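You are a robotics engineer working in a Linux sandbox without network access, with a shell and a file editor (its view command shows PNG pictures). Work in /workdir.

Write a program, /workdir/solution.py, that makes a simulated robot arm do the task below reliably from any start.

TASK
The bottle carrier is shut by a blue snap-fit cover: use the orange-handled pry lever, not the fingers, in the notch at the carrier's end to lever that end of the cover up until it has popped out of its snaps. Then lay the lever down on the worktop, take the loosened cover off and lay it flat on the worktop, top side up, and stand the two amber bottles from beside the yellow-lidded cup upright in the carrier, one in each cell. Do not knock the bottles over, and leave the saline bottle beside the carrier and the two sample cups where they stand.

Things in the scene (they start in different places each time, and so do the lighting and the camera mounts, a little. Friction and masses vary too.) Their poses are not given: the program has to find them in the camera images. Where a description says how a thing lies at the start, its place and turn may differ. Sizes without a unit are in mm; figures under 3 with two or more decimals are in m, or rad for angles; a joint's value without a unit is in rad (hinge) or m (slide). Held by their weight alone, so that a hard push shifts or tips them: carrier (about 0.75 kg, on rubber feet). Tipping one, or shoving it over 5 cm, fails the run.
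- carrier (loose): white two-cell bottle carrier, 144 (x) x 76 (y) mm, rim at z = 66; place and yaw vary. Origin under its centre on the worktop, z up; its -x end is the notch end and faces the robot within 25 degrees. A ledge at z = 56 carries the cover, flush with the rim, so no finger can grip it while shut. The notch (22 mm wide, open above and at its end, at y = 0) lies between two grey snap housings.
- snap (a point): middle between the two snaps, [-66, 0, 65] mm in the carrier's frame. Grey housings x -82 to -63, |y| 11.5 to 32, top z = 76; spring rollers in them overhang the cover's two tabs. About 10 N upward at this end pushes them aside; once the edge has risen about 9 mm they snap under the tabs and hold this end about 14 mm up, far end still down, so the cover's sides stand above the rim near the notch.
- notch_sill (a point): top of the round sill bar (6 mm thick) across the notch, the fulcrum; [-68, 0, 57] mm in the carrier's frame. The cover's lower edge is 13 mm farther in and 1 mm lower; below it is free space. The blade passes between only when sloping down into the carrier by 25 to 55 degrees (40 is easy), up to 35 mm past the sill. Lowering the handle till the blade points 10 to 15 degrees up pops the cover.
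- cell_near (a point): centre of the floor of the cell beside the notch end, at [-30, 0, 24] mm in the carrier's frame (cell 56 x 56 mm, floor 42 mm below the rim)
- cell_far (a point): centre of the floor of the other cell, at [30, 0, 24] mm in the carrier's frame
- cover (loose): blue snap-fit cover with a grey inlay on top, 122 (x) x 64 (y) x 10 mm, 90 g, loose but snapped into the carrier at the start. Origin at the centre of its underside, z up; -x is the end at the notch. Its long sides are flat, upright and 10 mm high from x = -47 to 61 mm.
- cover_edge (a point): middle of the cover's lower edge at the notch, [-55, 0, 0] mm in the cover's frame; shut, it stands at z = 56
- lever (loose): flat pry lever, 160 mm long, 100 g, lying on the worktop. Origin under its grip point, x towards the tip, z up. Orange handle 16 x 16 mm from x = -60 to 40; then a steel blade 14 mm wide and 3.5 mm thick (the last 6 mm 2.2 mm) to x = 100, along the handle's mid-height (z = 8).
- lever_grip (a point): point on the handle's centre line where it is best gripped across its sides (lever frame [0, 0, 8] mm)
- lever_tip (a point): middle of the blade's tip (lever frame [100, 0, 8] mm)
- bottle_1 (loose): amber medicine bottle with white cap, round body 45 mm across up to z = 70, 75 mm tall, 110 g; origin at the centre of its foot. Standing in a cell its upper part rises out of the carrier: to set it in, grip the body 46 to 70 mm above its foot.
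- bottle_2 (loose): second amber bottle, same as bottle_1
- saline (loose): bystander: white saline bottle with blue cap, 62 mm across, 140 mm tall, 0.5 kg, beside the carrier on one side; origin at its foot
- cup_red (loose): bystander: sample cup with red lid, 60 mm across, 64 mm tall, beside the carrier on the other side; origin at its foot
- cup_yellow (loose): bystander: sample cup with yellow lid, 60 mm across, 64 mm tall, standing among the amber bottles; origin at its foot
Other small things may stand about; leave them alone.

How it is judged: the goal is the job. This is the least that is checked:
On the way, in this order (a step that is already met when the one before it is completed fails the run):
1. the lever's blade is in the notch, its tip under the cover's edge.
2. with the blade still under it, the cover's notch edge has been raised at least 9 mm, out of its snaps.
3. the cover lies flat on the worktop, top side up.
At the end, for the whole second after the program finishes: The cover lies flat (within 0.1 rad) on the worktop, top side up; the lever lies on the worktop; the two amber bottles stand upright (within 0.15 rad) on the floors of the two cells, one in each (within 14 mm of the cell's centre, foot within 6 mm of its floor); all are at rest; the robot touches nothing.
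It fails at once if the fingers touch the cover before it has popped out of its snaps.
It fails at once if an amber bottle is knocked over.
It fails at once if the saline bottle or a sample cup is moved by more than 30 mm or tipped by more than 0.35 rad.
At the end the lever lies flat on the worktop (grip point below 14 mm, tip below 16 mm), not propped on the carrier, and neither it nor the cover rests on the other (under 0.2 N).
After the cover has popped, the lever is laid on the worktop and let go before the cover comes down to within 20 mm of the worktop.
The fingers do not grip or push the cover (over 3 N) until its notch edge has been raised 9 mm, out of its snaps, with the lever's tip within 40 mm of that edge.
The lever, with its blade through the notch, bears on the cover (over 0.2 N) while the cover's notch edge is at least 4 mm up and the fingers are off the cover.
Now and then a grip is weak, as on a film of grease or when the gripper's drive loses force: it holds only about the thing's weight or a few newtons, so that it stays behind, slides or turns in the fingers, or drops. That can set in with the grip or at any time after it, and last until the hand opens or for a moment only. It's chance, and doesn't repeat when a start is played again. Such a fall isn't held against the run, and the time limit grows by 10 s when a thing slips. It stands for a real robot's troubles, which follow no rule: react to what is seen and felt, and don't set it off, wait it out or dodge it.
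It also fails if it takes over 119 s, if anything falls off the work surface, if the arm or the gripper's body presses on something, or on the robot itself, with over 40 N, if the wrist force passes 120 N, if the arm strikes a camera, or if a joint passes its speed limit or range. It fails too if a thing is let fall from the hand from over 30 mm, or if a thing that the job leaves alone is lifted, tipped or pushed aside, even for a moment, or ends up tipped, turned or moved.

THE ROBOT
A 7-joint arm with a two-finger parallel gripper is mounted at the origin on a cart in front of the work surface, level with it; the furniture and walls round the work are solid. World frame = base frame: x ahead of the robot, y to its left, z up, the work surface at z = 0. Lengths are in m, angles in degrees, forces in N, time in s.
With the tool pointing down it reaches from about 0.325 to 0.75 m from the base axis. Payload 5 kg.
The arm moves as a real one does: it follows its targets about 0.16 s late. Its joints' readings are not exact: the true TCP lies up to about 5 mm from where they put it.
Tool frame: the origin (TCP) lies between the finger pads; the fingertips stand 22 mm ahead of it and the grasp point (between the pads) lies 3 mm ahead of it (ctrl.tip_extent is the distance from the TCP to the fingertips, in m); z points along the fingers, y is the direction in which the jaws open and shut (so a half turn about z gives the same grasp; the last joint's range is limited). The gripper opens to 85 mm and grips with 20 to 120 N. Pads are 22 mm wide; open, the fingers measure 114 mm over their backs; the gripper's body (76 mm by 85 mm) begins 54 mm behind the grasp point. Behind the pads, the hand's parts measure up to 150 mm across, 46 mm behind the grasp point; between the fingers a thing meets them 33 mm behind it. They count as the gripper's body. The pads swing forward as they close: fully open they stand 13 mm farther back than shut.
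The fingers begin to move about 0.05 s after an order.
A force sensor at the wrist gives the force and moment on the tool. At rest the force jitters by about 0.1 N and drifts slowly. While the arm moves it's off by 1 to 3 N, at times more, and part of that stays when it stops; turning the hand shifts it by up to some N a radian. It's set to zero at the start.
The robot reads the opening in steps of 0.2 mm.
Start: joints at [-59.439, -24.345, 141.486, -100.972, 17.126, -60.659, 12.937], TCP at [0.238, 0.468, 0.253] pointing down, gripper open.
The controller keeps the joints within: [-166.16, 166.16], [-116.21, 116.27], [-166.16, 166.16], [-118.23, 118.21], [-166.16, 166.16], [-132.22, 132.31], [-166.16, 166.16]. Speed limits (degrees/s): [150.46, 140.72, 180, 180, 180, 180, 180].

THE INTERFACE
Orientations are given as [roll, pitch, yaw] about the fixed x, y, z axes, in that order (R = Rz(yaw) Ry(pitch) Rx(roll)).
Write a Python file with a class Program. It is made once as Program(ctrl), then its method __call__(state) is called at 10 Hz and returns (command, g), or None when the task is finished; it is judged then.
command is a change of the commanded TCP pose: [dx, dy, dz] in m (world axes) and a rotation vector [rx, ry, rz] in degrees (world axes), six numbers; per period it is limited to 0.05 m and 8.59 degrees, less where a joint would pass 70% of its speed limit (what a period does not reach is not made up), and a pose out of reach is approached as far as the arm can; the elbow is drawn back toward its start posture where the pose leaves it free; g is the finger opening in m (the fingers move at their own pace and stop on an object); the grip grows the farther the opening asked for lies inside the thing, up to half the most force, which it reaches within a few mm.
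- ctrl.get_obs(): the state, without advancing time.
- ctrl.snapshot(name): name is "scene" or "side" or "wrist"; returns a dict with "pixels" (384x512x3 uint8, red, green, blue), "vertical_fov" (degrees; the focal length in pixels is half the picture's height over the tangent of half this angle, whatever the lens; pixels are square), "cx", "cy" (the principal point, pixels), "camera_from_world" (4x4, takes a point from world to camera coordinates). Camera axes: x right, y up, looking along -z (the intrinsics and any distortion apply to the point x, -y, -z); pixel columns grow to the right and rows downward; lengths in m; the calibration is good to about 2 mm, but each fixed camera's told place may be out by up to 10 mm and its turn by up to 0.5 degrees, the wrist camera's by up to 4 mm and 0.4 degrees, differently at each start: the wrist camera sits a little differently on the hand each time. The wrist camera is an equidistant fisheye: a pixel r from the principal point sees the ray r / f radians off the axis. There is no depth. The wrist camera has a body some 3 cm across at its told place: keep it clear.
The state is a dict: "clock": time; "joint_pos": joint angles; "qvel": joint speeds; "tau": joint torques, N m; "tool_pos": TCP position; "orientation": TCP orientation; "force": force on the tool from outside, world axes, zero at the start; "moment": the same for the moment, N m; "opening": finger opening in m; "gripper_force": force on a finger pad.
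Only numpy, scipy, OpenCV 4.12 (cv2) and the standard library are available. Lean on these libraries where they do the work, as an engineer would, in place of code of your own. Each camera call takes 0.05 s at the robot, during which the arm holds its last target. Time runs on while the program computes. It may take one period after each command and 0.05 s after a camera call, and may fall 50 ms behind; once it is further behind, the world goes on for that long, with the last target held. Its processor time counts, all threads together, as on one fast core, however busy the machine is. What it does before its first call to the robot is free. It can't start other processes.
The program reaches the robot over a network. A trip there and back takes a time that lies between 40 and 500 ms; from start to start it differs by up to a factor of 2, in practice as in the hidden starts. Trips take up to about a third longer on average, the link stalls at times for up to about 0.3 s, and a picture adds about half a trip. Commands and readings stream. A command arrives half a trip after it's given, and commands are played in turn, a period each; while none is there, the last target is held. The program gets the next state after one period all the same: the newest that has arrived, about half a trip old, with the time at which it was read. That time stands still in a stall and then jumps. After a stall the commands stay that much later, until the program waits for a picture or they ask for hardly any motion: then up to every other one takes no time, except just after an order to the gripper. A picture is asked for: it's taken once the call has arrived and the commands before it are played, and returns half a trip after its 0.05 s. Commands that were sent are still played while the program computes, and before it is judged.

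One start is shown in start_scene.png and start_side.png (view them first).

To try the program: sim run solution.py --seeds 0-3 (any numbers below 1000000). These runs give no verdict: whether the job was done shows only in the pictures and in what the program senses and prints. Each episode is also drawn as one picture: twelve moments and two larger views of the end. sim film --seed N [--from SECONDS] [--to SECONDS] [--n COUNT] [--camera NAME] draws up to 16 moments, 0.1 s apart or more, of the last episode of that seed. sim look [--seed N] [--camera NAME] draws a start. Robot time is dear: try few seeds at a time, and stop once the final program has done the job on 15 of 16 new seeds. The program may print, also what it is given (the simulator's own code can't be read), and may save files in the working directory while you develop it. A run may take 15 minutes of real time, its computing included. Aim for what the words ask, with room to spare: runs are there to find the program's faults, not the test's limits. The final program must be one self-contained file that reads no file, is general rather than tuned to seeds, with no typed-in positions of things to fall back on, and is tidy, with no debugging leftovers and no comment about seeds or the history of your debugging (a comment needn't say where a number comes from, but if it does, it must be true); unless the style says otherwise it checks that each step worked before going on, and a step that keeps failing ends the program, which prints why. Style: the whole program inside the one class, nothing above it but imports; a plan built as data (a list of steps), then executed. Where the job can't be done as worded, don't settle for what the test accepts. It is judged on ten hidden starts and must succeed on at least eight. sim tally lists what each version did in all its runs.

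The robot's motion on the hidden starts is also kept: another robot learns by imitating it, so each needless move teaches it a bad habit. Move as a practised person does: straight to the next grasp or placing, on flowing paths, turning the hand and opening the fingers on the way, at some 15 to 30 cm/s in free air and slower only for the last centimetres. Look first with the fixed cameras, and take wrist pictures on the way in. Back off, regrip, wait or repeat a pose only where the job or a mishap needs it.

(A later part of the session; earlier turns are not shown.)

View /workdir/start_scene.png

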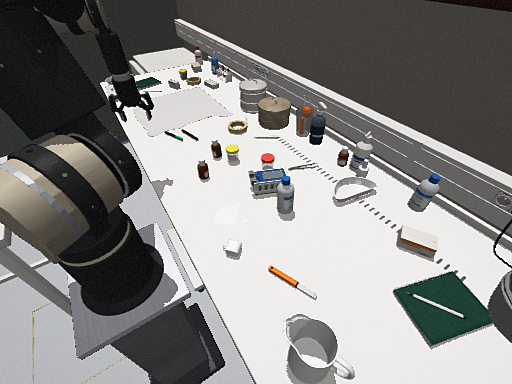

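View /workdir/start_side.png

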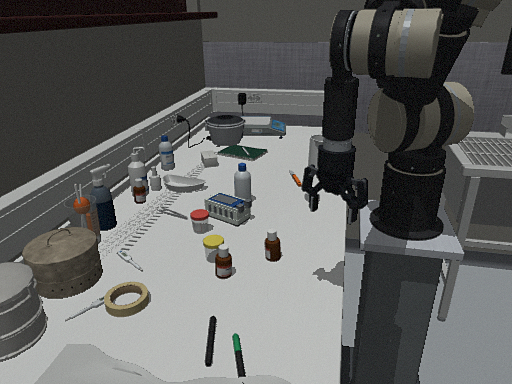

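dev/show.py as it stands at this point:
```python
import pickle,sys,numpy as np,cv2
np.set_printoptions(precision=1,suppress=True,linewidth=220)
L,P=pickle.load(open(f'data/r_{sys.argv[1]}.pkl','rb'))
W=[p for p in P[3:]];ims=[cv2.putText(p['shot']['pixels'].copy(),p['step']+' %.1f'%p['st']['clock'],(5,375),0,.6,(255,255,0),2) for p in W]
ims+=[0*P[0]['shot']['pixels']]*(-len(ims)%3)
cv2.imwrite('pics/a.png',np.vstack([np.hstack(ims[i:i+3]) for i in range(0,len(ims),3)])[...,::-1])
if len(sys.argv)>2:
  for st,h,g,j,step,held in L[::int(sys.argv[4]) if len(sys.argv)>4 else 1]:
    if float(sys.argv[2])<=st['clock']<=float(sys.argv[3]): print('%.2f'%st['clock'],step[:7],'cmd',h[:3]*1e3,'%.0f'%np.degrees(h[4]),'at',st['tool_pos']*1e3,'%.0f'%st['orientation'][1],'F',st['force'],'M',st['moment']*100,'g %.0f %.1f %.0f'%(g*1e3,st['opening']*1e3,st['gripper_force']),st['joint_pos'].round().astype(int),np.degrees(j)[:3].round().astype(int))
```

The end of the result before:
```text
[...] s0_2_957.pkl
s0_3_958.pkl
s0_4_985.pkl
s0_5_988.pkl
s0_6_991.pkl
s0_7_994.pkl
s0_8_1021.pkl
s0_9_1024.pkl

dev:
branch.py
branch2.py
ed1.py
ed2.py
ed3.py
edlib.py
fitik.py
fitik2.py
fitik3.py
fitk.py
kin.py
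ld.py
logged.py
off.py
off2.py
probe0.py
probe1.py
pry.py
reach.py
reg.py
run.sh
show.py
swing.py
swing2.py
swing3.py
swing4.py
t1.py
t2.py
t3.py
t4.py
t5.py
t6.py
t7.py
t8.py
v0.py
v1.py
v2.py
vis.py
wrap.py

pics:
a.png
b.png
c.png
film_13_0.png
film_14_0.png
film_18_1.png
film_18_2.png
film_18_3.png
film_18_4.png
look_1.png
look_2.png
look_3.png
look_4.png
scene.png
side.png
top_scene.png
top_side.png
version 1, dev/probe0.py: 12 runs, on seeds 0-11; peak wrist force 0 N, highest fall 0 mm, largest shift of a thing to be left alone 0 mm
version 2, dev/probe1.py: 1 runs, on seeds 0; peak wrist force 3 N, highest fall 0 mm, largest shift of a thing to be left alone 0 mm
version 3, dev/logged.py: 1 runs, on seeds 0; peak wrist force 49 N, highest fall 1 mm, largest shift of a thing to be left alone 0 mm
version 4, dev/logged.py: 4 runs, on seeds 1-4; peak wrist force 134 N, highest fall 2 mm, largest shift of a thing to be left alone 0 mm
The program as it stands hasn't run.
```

```bash
cd /workdir && sed -n 268,470p solution.py
```

```bash
cd /workdir && sed -n 470,660p solution.py; cat dev/swing3.py; ls dev/t8.py; cat dev/t8.py dev/t7.py
```

```bash
cd /workdir && python3 dev/show.py 1e1b9
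```

View /workdir/pics/a.png

View /workdir/start_scene.png

View /workdir/start_side.png

```text
        return best[1]

    def bottle_grasp(self, number):
        """Turn the jaws to keep clear of the neighbours; lean only as far as the reach demands."""
        name = f"bottle {number}"
        cell = self.offset(self.at["carrier"], *self.CELLS[number - 1])
        bearing = np.arctan2(self.at[name][1], self.at[name][0])
        grasps = np.array([self.grasp_on(name, pitch, yaw) for pitch in np.radians([0, -5, -10, 5, 10])
                           for yaw in bearing + np.radians(np.arange(-100, 81, 12))])
        cost = (np.abs(grasps[:, 5] - cell[5]) + .5 * np.abs(grasps[:, 5] - self.hand[5]) + 4 * np.abs(grasps[:, 4])
                + 150 * np.maximum(0, .025 - self.clearance(grasps, .07, name)) + 150 * self.out_of_reach(grasps))
        return grasps[np.argmin(cost)]

    def lever_at(self, slope, depth, lift):
        """The lever's pose with its tip `depth` past the sill and its blade `lift` above it."""
        sill = self.offset(self.at["carrier"], *self.SILL)
        sill[4] = slope
        return self.offset(sill, x=depth - .1, z=.003 + .00175 + lift - .008)

    def blade_at(self, slope, depth, lift):
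        return self.hand_for(self.lever_at(slope, depth, lift))

    def pry_arc(self):
        """Hand poses that roll the blade over the sill."""
        return [self.blade_at(self.SLOPE_IN + part * (self.SLOPE_OUT - self.SLOPE_IN),
                              self.DEPTH_IN + part * (self.DEPTH_OUT - self.DEPTH_IN), .0014 * max(0, 1 - 3 * part))
                for part in np.linspace(0, 1, 12)[1:]]

    def ajar(self, carrier, rise):
        """The cover's pose on the carrier with its notch edge `rise` up."""
        hinge = self.offset(carrier, x=self.HINGE[0], z=self.LEDGE)
        hinge[4] = np.arcsin(rise / .116)
        return self.offset(hinge, *-self.HINGE)

    def free_spot(self, name, toward):
        """The flat pose on the bare worktop that costs the held thing the shortest way."""
        here = self.pose(self.frame(self.hand) @ self.in_hand)
        grid = self.grid((.5, 0), (.3, .5), .015).reshape(-1, 2)
        spots = np.vstack([np.c_[grid, np.tile([self.table, 0, 0, here[5] + turn], (len(grid), 1))]
                           for turn in np.radians([0, -20, 20, -45, 45])])
        margin = np.full(len(spots), np.inf)
        others = self.obstacles(name)
        for x, radius, _ in self.SHAPES[name]:
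            centres = spots[:, :2] + x * np.c_[np.cos(spots[:, 5]), np.sin(spots[:, 5])]
            gaps = np.linalg.norm(centres[:, None] - others[:, :2], axis=2) - others[:, 2]
            margin = np.minimum(margin, np.minimum(self.room(centres), gaps.min(1)) - radius)
        spots, margin = spots[margin > .012], margin[margin > .012]
        if not len(spots):
            raise self.Mishap(f"no room for the {name}")
        hands = self.pose(self.frame(spots) @ np.linalg.inv(self.in_hand))
        way = spots[:, :2] - here[:2]
        tall = self.at["saline"][:2] - here[:2]
        passing = np.clip(way @ tall / (way ** 2).sum(1), 0, 1)[:, None] * way - tall
        cost = (np.hypot(*way.T) + np.hypot(*(spots[:, :2] - toward[:2]).T) + .05 * np.abs(spots[:, 5] - here[5])
                + 1.5 * np.maximum(0, .12 - np.hypot(*passing.T)) + 8 * np.maximum(0, .035 - margin)
                + 30 * np.maximum(0, .025 - self.clearance(hands, self.WIDTH[name] + .016, name))
                + 30 * self.out_of_reach(hands))
        return spots[np.argmin(cost)]

    # ------------------------------------------------------------------ the fingers

    def grip(self, name):
        width = self.WIDTH[name.split()[0]]
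        self.gap = width - self.SQUEEZE[name.split()[0]]
        for _ in range(20):
            yield self.command(self.hand)
            if self.state["gripper_force"] > 15 or self.state["opening"] < self.gap + .0004:
                break
        if abs(self.state["opening"] - width) > .004 or self.state["gripper_force"] < 15:
            yield from self.release(width + .02)
            raise self.Mishap(f"the fingers did not close on the {name}")
        self.held = name
        pose = self.at[name].copy()
        pose[5] = self.hand[5]
        self.in_hand = np.linalg.inv(self.frame(self.hand)) @ self.frame(pose)
        self.in_hand[1, 3] = 0

    def release(self, gap):
        if self.held:
            self.at[self.held] = self.pose(self.frame(self.hand) @ self.in_hand)
        self.held, self.gap = None, gap
        for _ in range(15):
            yield self.command(self.hand)
            if self.state["gripper_force"] < 1:
                return
        raise self.Mishap("the fingers do not open")

    def hand_for(self, pose):
        """The hand's pose that puts the held thing at `pose`."""
        hand = self.pose(self.frame(pose) @ np.linalg.inv(self.in_hand))
        hand[5] = self.unwrap(hand[5], pose[5])
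        return hand

    # ------------------------------------------------------------------ motion

    def move(self, legs, gap=None, guard=None, effort=.5):
        """Flow through the legs (pose, speed), no joint using more than `effort` of its speed.

        The fingers go to `gap` once the hand is clear. If the wrist force changes by `guard` the
        move stops, and the next one starts by retracing it.
        """
        clear, legs, self.leave = len(self.leave), self.leave + legs, []
        poses = np.array([self.hand] + [pose for pose, _ in legs])
        steps = np.diff(poses, axis=0)
        spans = np.maximum(np.linalg.norm(steps[:, :3], axis=1) / [speed for _, speed in legs],
                           np.linalg.norm(steps[:, 3:], axis=1) / self.TURN)
        marks = np.c_[poses, np.arange(len(poses))]
        track = self.resample(marks, spans)
        joints = [self.joints]
        for row in track[1:]:
            joints.append(self.solve(joints[-1], row[:6]))
        needs = np.max(np.abs(np.diff(joints, axis=0)) / self.RATES, axis=1) / effort
        track = self.resample(track, np.clip(maximum_filter1d(needs, 3), spans.sum() / len(needs), .6))
        track = convolve1d(np.vstack([track, track[[-1, -1]]]), np.array([1, 2, 3, 2, 1]) / 9, axis=0, mode="nearest")
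        self.joints = joints[-1]
        rest = np.array(self.state["force"])
        for index in range(len(track) + 6):
            row = track[min(index, len(track) - 1)]
            if index >= len(track) and (guard is None or np.linalg.norm(self.state["tool_pos"] - row[:3]) < .006):
                return
            if gap is not None and row[6] >= clear:
                self.gap = gap
            yield self.command(row[:6])
            if self.held and self.state["gripper_force"] < 4:
                print("WEAK", self.state["clock"], self.state["gripper_force"], self.state["opening"])
                if self.state["opening"] < self.gap + .001:
                    self.held = None
                    raise self.Mishap("lost", "withdraw")
            if guard and np.linalg.norm(self.state["force"] - rest) > guard:
                self.leave = [(row[:6], self.BRISK) for row in track[:index + 1][::-2]]
                self.joints = self.solve(np.radians(self.state["joint_pos"]), self.hand)
                raise self.Mishap("the hand met something")

    def resample(self, rows, spans):
        """The rows, which lie `spans` seconds apart, at even steps of at most a period."""
        times = np.r_[0, np.cumsum(spans + 1e-9)]
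        ticks = np.linspace(0, times[-1], 2 + int(times[-1] / self.PERIOD - 1e-3))
        return np.array([np.interp(ticks, times, column) for column in rows.T]).T

    def command(self, pose):
        turn = Rotation.from_matrix(self.frame(pose)[:3, :3] @ self.frame(self.hand)[:3, :3].T)
        change = np.r_[pose[:3] - self.hand[:3], turn.as_rotvec(degrees=True)]
        self.hand = pose.copy()
        return change, float(self.gap)

    def felt_pose(self):
        tool = self.frame(np.r_[self.state["tool_pos"], np.radians(self.state["orientation"])])
        pose = self.pose(tool @ self.FLIP)
        if self.hand is not None:
            pose[5] = self.unwrap(pose[5], self.hand[5])
        return pose

    def swing(self, goal):
        """A route that tips the shoulder forward on the way if it still leans back."""
        return self.route(goal, self.APEX if self.joints[1] < 0 else None)

    def route(self, goal, via=None):
        """Legs of the shortest easy arc to `goal` that clears the things and stays within reach."""
        start = self.leave[-1][0] if self.leave else self.hand
        part = np.linspace(0, 1, 17)
        line = np.linspace(start, goal, len(part))
        if via is not None:
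            line[:, :3] += np.outer(4 * part * (1 - part), via - line[len(part) // 2, :3])
        way = goal[:2] - start[:2]
        ends = np.hypot(*self.wrist(line[[0, -1]]).T)
        least = np.minimum(self.NEAR + .03, np.interp(part, [0, 1], ends))
        best = None
        for bulge in (0, -.15, .15, -.3, .3, -.5, .5) if via is None else (0,):
            path = line.copy()
            path[:, :2] += bulge * np.outer(np.sin(np.pi * part), [-way[1], way[0]])
            wrists = self.wrist(path)
            radii = np.hypot(*wrists.T)
            path[:, :2] += wrists * (np.maximum(0, least - radii) / radii)[:, None]
            heights = np.maximum(path[:, 2], self.floor(path))
            heights[[0, -1]] = start[2], goal[2]
            corners = np.sort(ConvexHull(np.vstack([np.c_[part, heights], [.5, -1]])).vertices)[:-1]
            path[:, 2] = np.interp(part, part[corners], heights[corners])
            cost = (np.linalg.norm(np.diff(path[:, :3], axis=0) * [1, 1, 1.6], axis=1).sum()
                    + 10 * max(0, radii.max() - max(self.FAR, *ends)) + 2 * max(0, min(.5, *ends) - radii.min()))
            if best is None or cost < best[0]:
                best = cost, path
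        return [(pose, self.FAST) for pose in best[1][1:]]

    def hand_parts(self, poses, gap, load):
        """Centres, radii and lowest heights of the parts of the hand and, with `load`, of its load."""
        side = gap / 2 + .007
        balls = np.array([[0, side, -.01, .013], [0, -side, -.01, .013], [0, side + .01, .02, .018],
                          [0, -side - .01, .02, .018], [0, .053, .045, .022], [0, -.053, .045, .022],
                          [0, 0, .095, .047], [.068, 0, .122, .025], [0, 0, .17, .045]])
        drops = balls[:, 3]
        if load:
            shape = np.array(self.SHAPES[self.held.split()[0]])
            feet = self.apply(self.in_hand, shape * [1, 0, 0])
            balls, drops = np.vstack([balls, np.c_[feet, shape[:, 1]]]), np.r_[drops, np.zeros(len(shape))]
        frames = self.frame(np.asarray(poses))
        centres = np.einsum("nij,kj->nki", frames[:, :3, :3], balls[:, :3]) + frames[:, None, :3, 3]
        return centres[..., :2], balls[:, 3], centres[..., 2] - drops

    def obstacles(self, skip):
        """Rows of (x, y, radius, top) for all the things but `skip`."""
        return np.array([[*self.offset(pose, x=x)[:2], radius, pose[2] + height]
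                         for name, pose in self.at.items() if name != skip
                         for x, radius, height in self.SHAPES[name.split()[0]]])
```

```text
                         for x, radius, height in self.SHAPES[name.split()[0]]])

    def floor(self, path):
        """The least height of the TCP at each pose of the path."""
        centres, radii, bottoms = self.hand_parts(path, self.gap, self.held)
        things = self.obstacles(self.held)
        gaps = np.linalg.norm(centres[:, :, None] - things[:, :2], axis=3) - radii[:, None] - things[:, 2]
        tops = np.where(gaps < .025, things[:, 3] + .018, 0).max(2)
        return path[:, 2] + (np.maximum(tops, .042) - bottoms).max(1)

    def clearance(self, poses, gap, skip):
        """The least sideways room between the hand and the other things, at each pose."""
        centres, radii, bottoms = self.hand_parts(poses, gap, False)
        things = self.obstacles(skip)
        gaps = np.linalg.norm(centres[:, :, None] - things[:, :2], axis=3) - radii[:, None] - things[:, 2]
        return np.where(bottoms[..., None] < things[:, 3] + .008, gaps, 1).min((1, 2))

    def wrist(self, poses):
        frames = self.frame(poses)
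        return frames[..., :2, 3] + self.WRIST * frames[..., :2, 2]

    def forward(self, joints):
        """The hand's position, rotation and Jacobian."""
        turn, place = np.eye(3), np.zeros(3)
        axes, places = np.empty((7, 3)), np.empty((7, 3))
        for i, (c, s) in enumerate(zip(np.cos(joints), np.sin(joints * self.SIGNS))):
            axes[i], places[i] = turn[:, 2 - i % 2] * self.SIGNS[i], place
            turn = turn @ ([[c, 0, s], [0, 1, 0], [-s, 0, c]] if i % 2 else [[c, -s, 0], [s, c, 0], [0, 0, 1]])
            place = place + turn @ self.LINKS[i]
        return place, turn * [-1, 1, -1], np.vstack([np.cross(axes, place - places).T, axes.T])

    def solve(self, joints, pose):
        """Predict the joints that the controller picks for `pose`, a short step from `joints`."""
        goal = self.frame(pose)
        for _ in range(4):
            place, turn, jacobian = self.forward(joints)
            error = np.r_[goal[:3, 3] - place, cv2.Rodrigues(goal[:3, :3] @ turn.T)[0].ravel()]
            if np.abs(error).max() < 1e-4:
                break
            free = np.ones(7)
            while True:
                active, pull = jacobian * free, self.PULL * (self.home - joints) * free
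                step = pull + active.T @ np.linalg.solve(active @ active.T + 1e-4 * np.eye(6), error - active @ pull)
                stuck = (np.abs(joints) >= self.RANGE) & (step * joints > 0)
                if not stuck.any():
                    break
                free[stuck] = 0
            joints = np.clip(joints + step, -self.RANGE, self.RANGE)
        return joints

    def strain(self, poses):
        """Zero if the arm can follow these poses with ease; more, the nearer it ends to its limits."""
        joints, miss = self.joints, 0.0
        for pose in poses:
            joints = self.solve(self.solve(joints, pose), pose)
            miss = max(miss, np.linalg.norm(self.forward(joints)[0] - pose[:3]))
        spare = self.RANGE - np.abs(joints) - np.radians([10, 35, 10, 0, 10, 10, 8])
        return 200 * max(0, miss - .001) + 2 * np.maximum(0, -spare).sum() + 2 * max(0, joints[5] + .2)

    # ------------------------------------------------------------------ pictures

    def look(self, name):
        shot = self.ctrl.snapshot(name)
        self.state = self.ctrl.get_obs()
        return self.develop(name, shot)

    def develop(self, name, shot):
        """A view: the picture, scaled so that the bare worktop is white, and its camera model."""
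        view = {"raw": shot["pixels"].astype(np.float32), "fisheye": name == "wrist",
                "focal": shot["pixels"].shape[0] / 2 / np.tan(np.radians(shot["vertical_fov"]) / 2),
                "centre": np.array([shot["cx"], shot["cy"]]), "from_world": np.array(shot["camera_from_world"])}
        if name == "wrist":
            view["from_world"] = self.mount @ view["from_world"]
            samples = view["raw"][:240:4, ::4].reshape(-1, 3)
            grey = samples.sum(1)
            samples = samples[grey >= np.percentile(grey, 60)]
        else:
            samples = self.overhead(view, view["raw"], self.grid((.5, 0), (.25, .4), .02), 0).reshape(-1, 3)
        view["pixels"] = view["raw"] / np.median(samples, axis=0)
        return view

    def look_down(self):
        """A wrist view. If the arm has fallen short of its target, go on from where it really is."""
        view = self.look("wrist")
        for _ in range(8):
            speed = np.abs(self.forward(self.joints)[2] @ np.radians(self.state["qvel"]))
            miss = np.abs(self.felt_pose() - self.hand)
            if np.all(miss < [.001, .001, .001, .005, .005, .005] + .25 * np.repeat([speed[:3].max(), speed[3:].max()], 3)):
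                break
            yield self.command(self.hand)
        else:
            self.hand = self.felt_pose()
        self.joints = self.solve(np.radians(self.state["joint_pos"]), self.hand)
        view["hand"] = np.linalg.inv(view["from_world"]) @ self.camera
        return view

    def project(self, view, points):
        local = self.apply(view["from_world"], points) * [1, -1, -1]
        if view["fisheye"]:
            off = np.hypot(local[..., 0], local[..., 1]) + 1e-12
            scale = np.arctan2(off, local[..., 2]) / off
        else:
            scale = 1 / local[..., 2]
        return local[..., :2] * (view["focal"] * scale)[..., None] + view["centre"]

    def overhead(self, view, image, grid, height):
        """The image as it falls on a level grid at the given height."""
        spots = self.project(view, np.dstack([grid, np.full(grid.shape[:2], height)]))
        return cv2.remap(image, spots.astype(np.float32), None, cv2.INTER_LINEAR)

    @staticmethod
    def grid(centre, half, step):
        axes = [c + np.arange(-round(h / step), round(h / step) + 1) * step
                for c, h in zip(centre, np.broadcast_to(half, 2))]
        return np.dstack(np.meshgrid(*axes, indexing="ij"))

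    @staticmethod
    def colour(view, name):
        """How much each pixel looks like the named colour, from 0 to 1."""
        def ramp(value, zero, one):
            return np.clip((value - zero) / (one - zero), 0, 1)

        if name not in view:
            r, g, b = cv2.split(cv2.GaussianBlur(view["pixels"], (3, 3), .6))
            top = np.maximum(np.maximum(r, g), b) + .08
            warm, hue = (r - b) / top, (g - b) / (np.abs(r - b) + .02)
            if name == "blue":
                score = ramp(-warm, .1, .28) * ramp((b - g) / top, .03, .1)
            elif name == "red":
                score = ramp(warm, .15, .3) * ramp(hue, .22, .12) * ramp(r, .45, .6)
            elif name == "yellow":
                score = ramp(warm, .15, .3) * ramp(hue, .65, .8) * ramp(r, .55, .7)
            elif name == "orange":
                score = ramp(warm, .2, .4) * ramp(hue, .17, .27) * ramp(hue, .75, .65) * ramp(r, .3, .42)
            else:
                raw = cv2.GaussianBlur(view["raw"], (3, 3), .8)
                tint = np.minimum((r - g) / top, (raw[..., 0] - raw[..., 1]) / (raw[..., 0] + 15))
                score = ramp(tint, .02, .09) * ramp(g, .72, .55) * ramp(r, .8, .65)
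            view[name] = score.astype(np.float32)
        return view[name]

    # ------------------------------------------------------------------ rough search

    def find_things(self, views):
        centre, half = (.5, 0), (.27, .56)
        cover = self.find_cover(views[0], np.r_[centre, np.zeros(4)], self.LEDGE, half, .75, step=.004)
        self.at["carrier"] = self.raised(-self.LEDGE, cover)
        for name, colour, height, size, middle, span in [
                ("cup yellow", "yellow", .063, .05, centre, half), ("cup red", "red", .063, .05, cover[:2], .22),
                ("saline", "blue", .13, .025, cover[:2], .22)]:
            grid = self.grid(middle, span, .004)
            seen = [cv2.GaussianBlur(self.overhead(view, self.colour(view, colour), grid, height), (0, 0),
                                     size / .012) for view in views]
            score = (seen[0] + .15) * (seen[1] + .15)
            if name == "saline":
                across = np.array([-np.sin(cover[5]), np.cos(cover[5])])
                across *= np.sign((cover - self.at["cup red"])[:2] @ across)
                score *= np.abs((grid - cover[:2]) @ across - .125) < .06
            if score.max() < .06:
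                raise self.Mishap(f"the {name} is not to be seen")
            self.at[name] = np.r_[grid.reshape(-1, 2)[score.argmax()], np.zeros(4)]
        lever = self.find_lever(views[0], centre, half)
        if lever is None:
            raise self.Mishap("the lever is not to be seen")
        self.at["lever"] = lever
        bottles = []
        for _ in range(2):
            bottles.append(self.find_bottle(views, self.at["cup yellow"][:2], .24, bottles))
        bottles.sort(key=lambda pose: np.hypot(*(pose - cover)[:2]))
        self.at["bottle 1"], self.at["bottle 2"] = bottles

    def find_cover(self, view, guess, height, half, turn, step=.002):
        """The cover's pose, underside at `height`, whose blue frame matches the view best."""
        side = round(.076 / step)
        grid = self.grid(guess[:2], np.add(half, side * step), step)
        seen = self.overhead(view, self.colour(view, "blue"), grid, height + .01)
        points = self.grid((0, 0), side * step, step)
        best = None
        for yaw in guess[5] + np.linspace(-turn, turn, 2 * int(turn / .07) + 1):
            x, y = points @ [np.cos(yaw), np.sin(yaw)], np.abs(points @ [-np.sin(yaw), np.cos(yaw)])
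            blue = (x > -.055) & (x < .061) & (y < .032) & ~((x > -.0315) & (x < .0535) & (y < .0224))
            template = np.where(blue, 1, -.7 * ((np.abs(x) < .069) & (y < .04))).astype(np.float32)
            score = cv2.matchTemplate(seen, template, cv2.TM_CCORR)
            _, top, _, (column, row) = cv2.minMaxLoc(score)
            if best is None or top > best[0]:
                best = top, np.r_[grid[row + side, column + side], height, 0, 0, yaw]
        return best[1]

    def find_lever(self, view, centre, half):
        """The lever's flat pose from its orange handle; the dark hole and the blade tell its ends."""
        grid = self.grid(centre, half, .002)
exec(open('dev/swing.py').read().split('def one')[0])
from solution import Program
from scipy.interpolate import BPoly
class Ctl: tip_extent=.022
goals=[((.54,-.15,.09),-100,0),((.6,-.42,.09),140,0),((.42,-.3,.09),20,10)]
def cmds(x,g):
    p=Program(Ctl());p.FAST=.29;p.home=p.joints=Q0;p.hand=np.r_[p0,0,0,np.radians(63.08)];p.at={'cup':np.array([.9,.9,0,0,0,0])};p.state={'force':np.zeros(3)}
    f=lambda v:np.r_[v[:3],0,0,v[3]]
    C=np.array([p.hand,f(x[0:4]),f(x[4:8]),f(x[8:12])]);A=BPoly(C[:,None],[0,1])(np.linspace(0,1,17))[1:]
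    p.leave=[(a,p.FAST) for a in A];H=[]
    for c in p.move(p.route(np.r_[g[0],0,np.radians([g[2],g[1]])]),effort=.62): H.append(p.hand)
    return np.array(H),C
def run(H,m,v=False):
    q=Q0;mx=0
    for i,h in enumerate(H):
        qn=ik2(q,h[:3],RT(np.degrees(h[5]),np.degrees(h[4])),m);r=np.abs((qn-q)/VM/.1).max();mx=max(mx,r);q=qn
        if v and i%2==0: print(h[:3],np.degrees(h[5]).round(),np.degrees(q).round(),round(r,2))
    return q[1]>0 and q[0]>-2.2 and q[5]<0,mx
def ev(x):
    H,C=cmds(x,goals[0]);kk=0;mx=9
    for k in (.03,.035,.04,.045,.05,.055,.06,.07):
        ok,m=run(H,(.01,k,4,M0))
        if not ok: break
        kk=k
        if k<=.035: mx=m if k==.03 else max(mx,m)
    if not kk: return 100,x,None
    t=C[3,:3]-C[2,:3];w=np.array([.52,-.3,.09])-C[3,:3];kink=np.arccos(t@w/np.linalg.norm(t)/np.linalg.norm(w))
    return len(H)*.1+4*max(mx-.62,0)-100*min(kk,.055)+1.5*kink+.5*abs(x[11])+5*max(0,H[:,2].max()-.45)+10*max(0,-.1-x[9]),x,(kk*100,len(H)*.1,mx,kink,H[:,2].max())
if __name__=='__main__':
    rng=np.random.default_rng(1);lo=np.array([.15,.2,.3,-.5, .3,0,.35,-.8, .45,-.12,.25,-1]);hi=np.array([.35,.5,.65,1.3, .5,.25,.65,1.3, .58,.05,.42,.5])
    with Pool(4) as p:
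        res=sorted(p.map(ev,list(rng.uniform(lo,hi,(1500,12))),4),key=lambda r:r[0])
        for it in range(14):
            res=sorted(res[:20]+p.map(ev,[res[i%10][1]+rng.normal(size=12)*(hi-lo)*.1*.9**it for i in range(120)],2),key=lambda r:r[0])
    for r in res[:6]: print(round(r[0],2),r[1].round(3).tolist(),np.round(r[2],2))
    x=res[0][1].round(2);print(x.tolist())
    for g in goals: H=cmds(x,g)[0];print(len(H),[run(H,m) for m in[(.01,.015,4,M0),(.01,.03,4,M0),(.01,.045,4,M0),(.05,.02,8,M0),(.03,.03,4,M0),(.01,.02,4,M1)]])
    run(cmds(x,goals[0])[0],(.01,.03,4,M0),True)
dev/t8.py
exec(open('dev/ld.py').read())
from scipy.optimize import least_squares
log,pics=pickle.load(open('data/p1.pkl','rb'))
L,P=load('1f0e5');p,v1=restore(P[10]);L2,P2=load('da940')
V=[(p.develop('wrist',pics[0][0]),[.4007,.3725,0]),(v1,np.r_[P[11]['at']['bottle 2'][:2],.001]),(restore(P2[13])[1],np.r_[P2[14]['at']['bottle 2'][:2],0])]
def pts(v,c,m,e=0):
    R,H,rc,zc=m;eye=np.linalg.inv(v['from_world'])[:3,3]-V0[id(v)];f=np.arctan2(eye[1],eye[0]);w=np.arccos(R0/np.hypot(*eye[:2]))
    return np.vstack([p.circle(R,f+np.linspace(-w,w,24)+e,0),p.circle(R,f+np.r_[np.linspace(w,2.1,10),np.linspace(-2.1,-w,10)]+e,H),p.circle(rc,f+np.linspace(-1.3,1.3,20)-e,zc)])+c
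V0={id(v):np.array(c) for v,c in V};R0=.0215
x=np.r_[.0215,.062,.014,.066,np.zeros(6)]
C=lambda x,i:V[i][1]+np.r_[x[4+2*i:6+2*i],0]
for w in(6,4,2.5,2):
    E=[]
    for i,(v,c) in enumerate(V):
        a=p.project(v,pts(v,C(x,i),x[:4]));t=p.project(v,pts(v,C(x,i),x[:4],.01))-a;n=t[:,::-1]*[-1,1]/np.linalg.norm(t,axis=1)[:,None]
        E.append((p.nearest_edges(-v['pixels'][...,2],a,n,w)[0],n))
    r=least_squares(lambda x:np.concatenate([((p.project(v,pts(v,C(x,i),x[:4]))-E[i][0])*E[i][1]).sum(1) for i,(v,c) in enumerate(V)]),x,x_scale=1e-3,loss='soft_l1',f_scale=.5);x=r.x
    print(x*1e3,r.fun.std())
print(r.fun.reshape(3,-1)[1])
exec(open('dev/ld.py').read())
from scipy.optimize import least_squares
log,pics=pickle.load(open('data/p1.pkl','rb'))
L,P=load('1f0e5');p,_=restore(P[10])
views=[p.develop('wrist',pics[0][0]),restore(P[10])[1],p.develop('wrist',pics[2][0])]
c=P[11]['at']['bottle 2'][:2];ims=[]
# unroll: sample the vertical plane through the axis facing the camera, and the near/far generator lines
for v in views[:2]:
    eye=np.linalg.inv(v['from_world'])[:3,3];d=eye[:2]-c;print('angle',np.degrees(np.arctan2(np.linalg.norm(d),eye[2]-.06)));d/=np.linalg.norm(d)
    cc=np.r_[.4007,.3725] if v is views[0] else c
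    u,w=np.meshgrid(np.arange(-.04,.04,.0001),np.arange(.04,-.06,-.0001))
    X=np.dstack([cc[0]+w*d[0]+u*d[1],cc[1]+w*d[1]-u*d[0],0*u+.06])
    im=cv2.remap(v['raw'],p.project(v,X).astype('f4'),None,cv2.INTER_CUBIC);im=(255*np.clip(im/255,0,1)**.6).astype('u1')
    for y in range(0,1000,50): im[y,:30 if y%100 else 60]=(0,255,0)
    for x in range(0,800,50): im[:20,x]=(0,255,0)
    ims.append(im)
cv2.imwrite('pics/a.png',np.hstack(ims)[...,::-1])
D=pickle.load(open('data/s0_3_958.pkl','rb'));cv2.imwrite('pics/b.png',cv2.resize(D['side']['pixels'][210:290,200:300],None,fx=8,fy=8,interpolation=cv2.INTER_CUBIC)[...,::-1])
```

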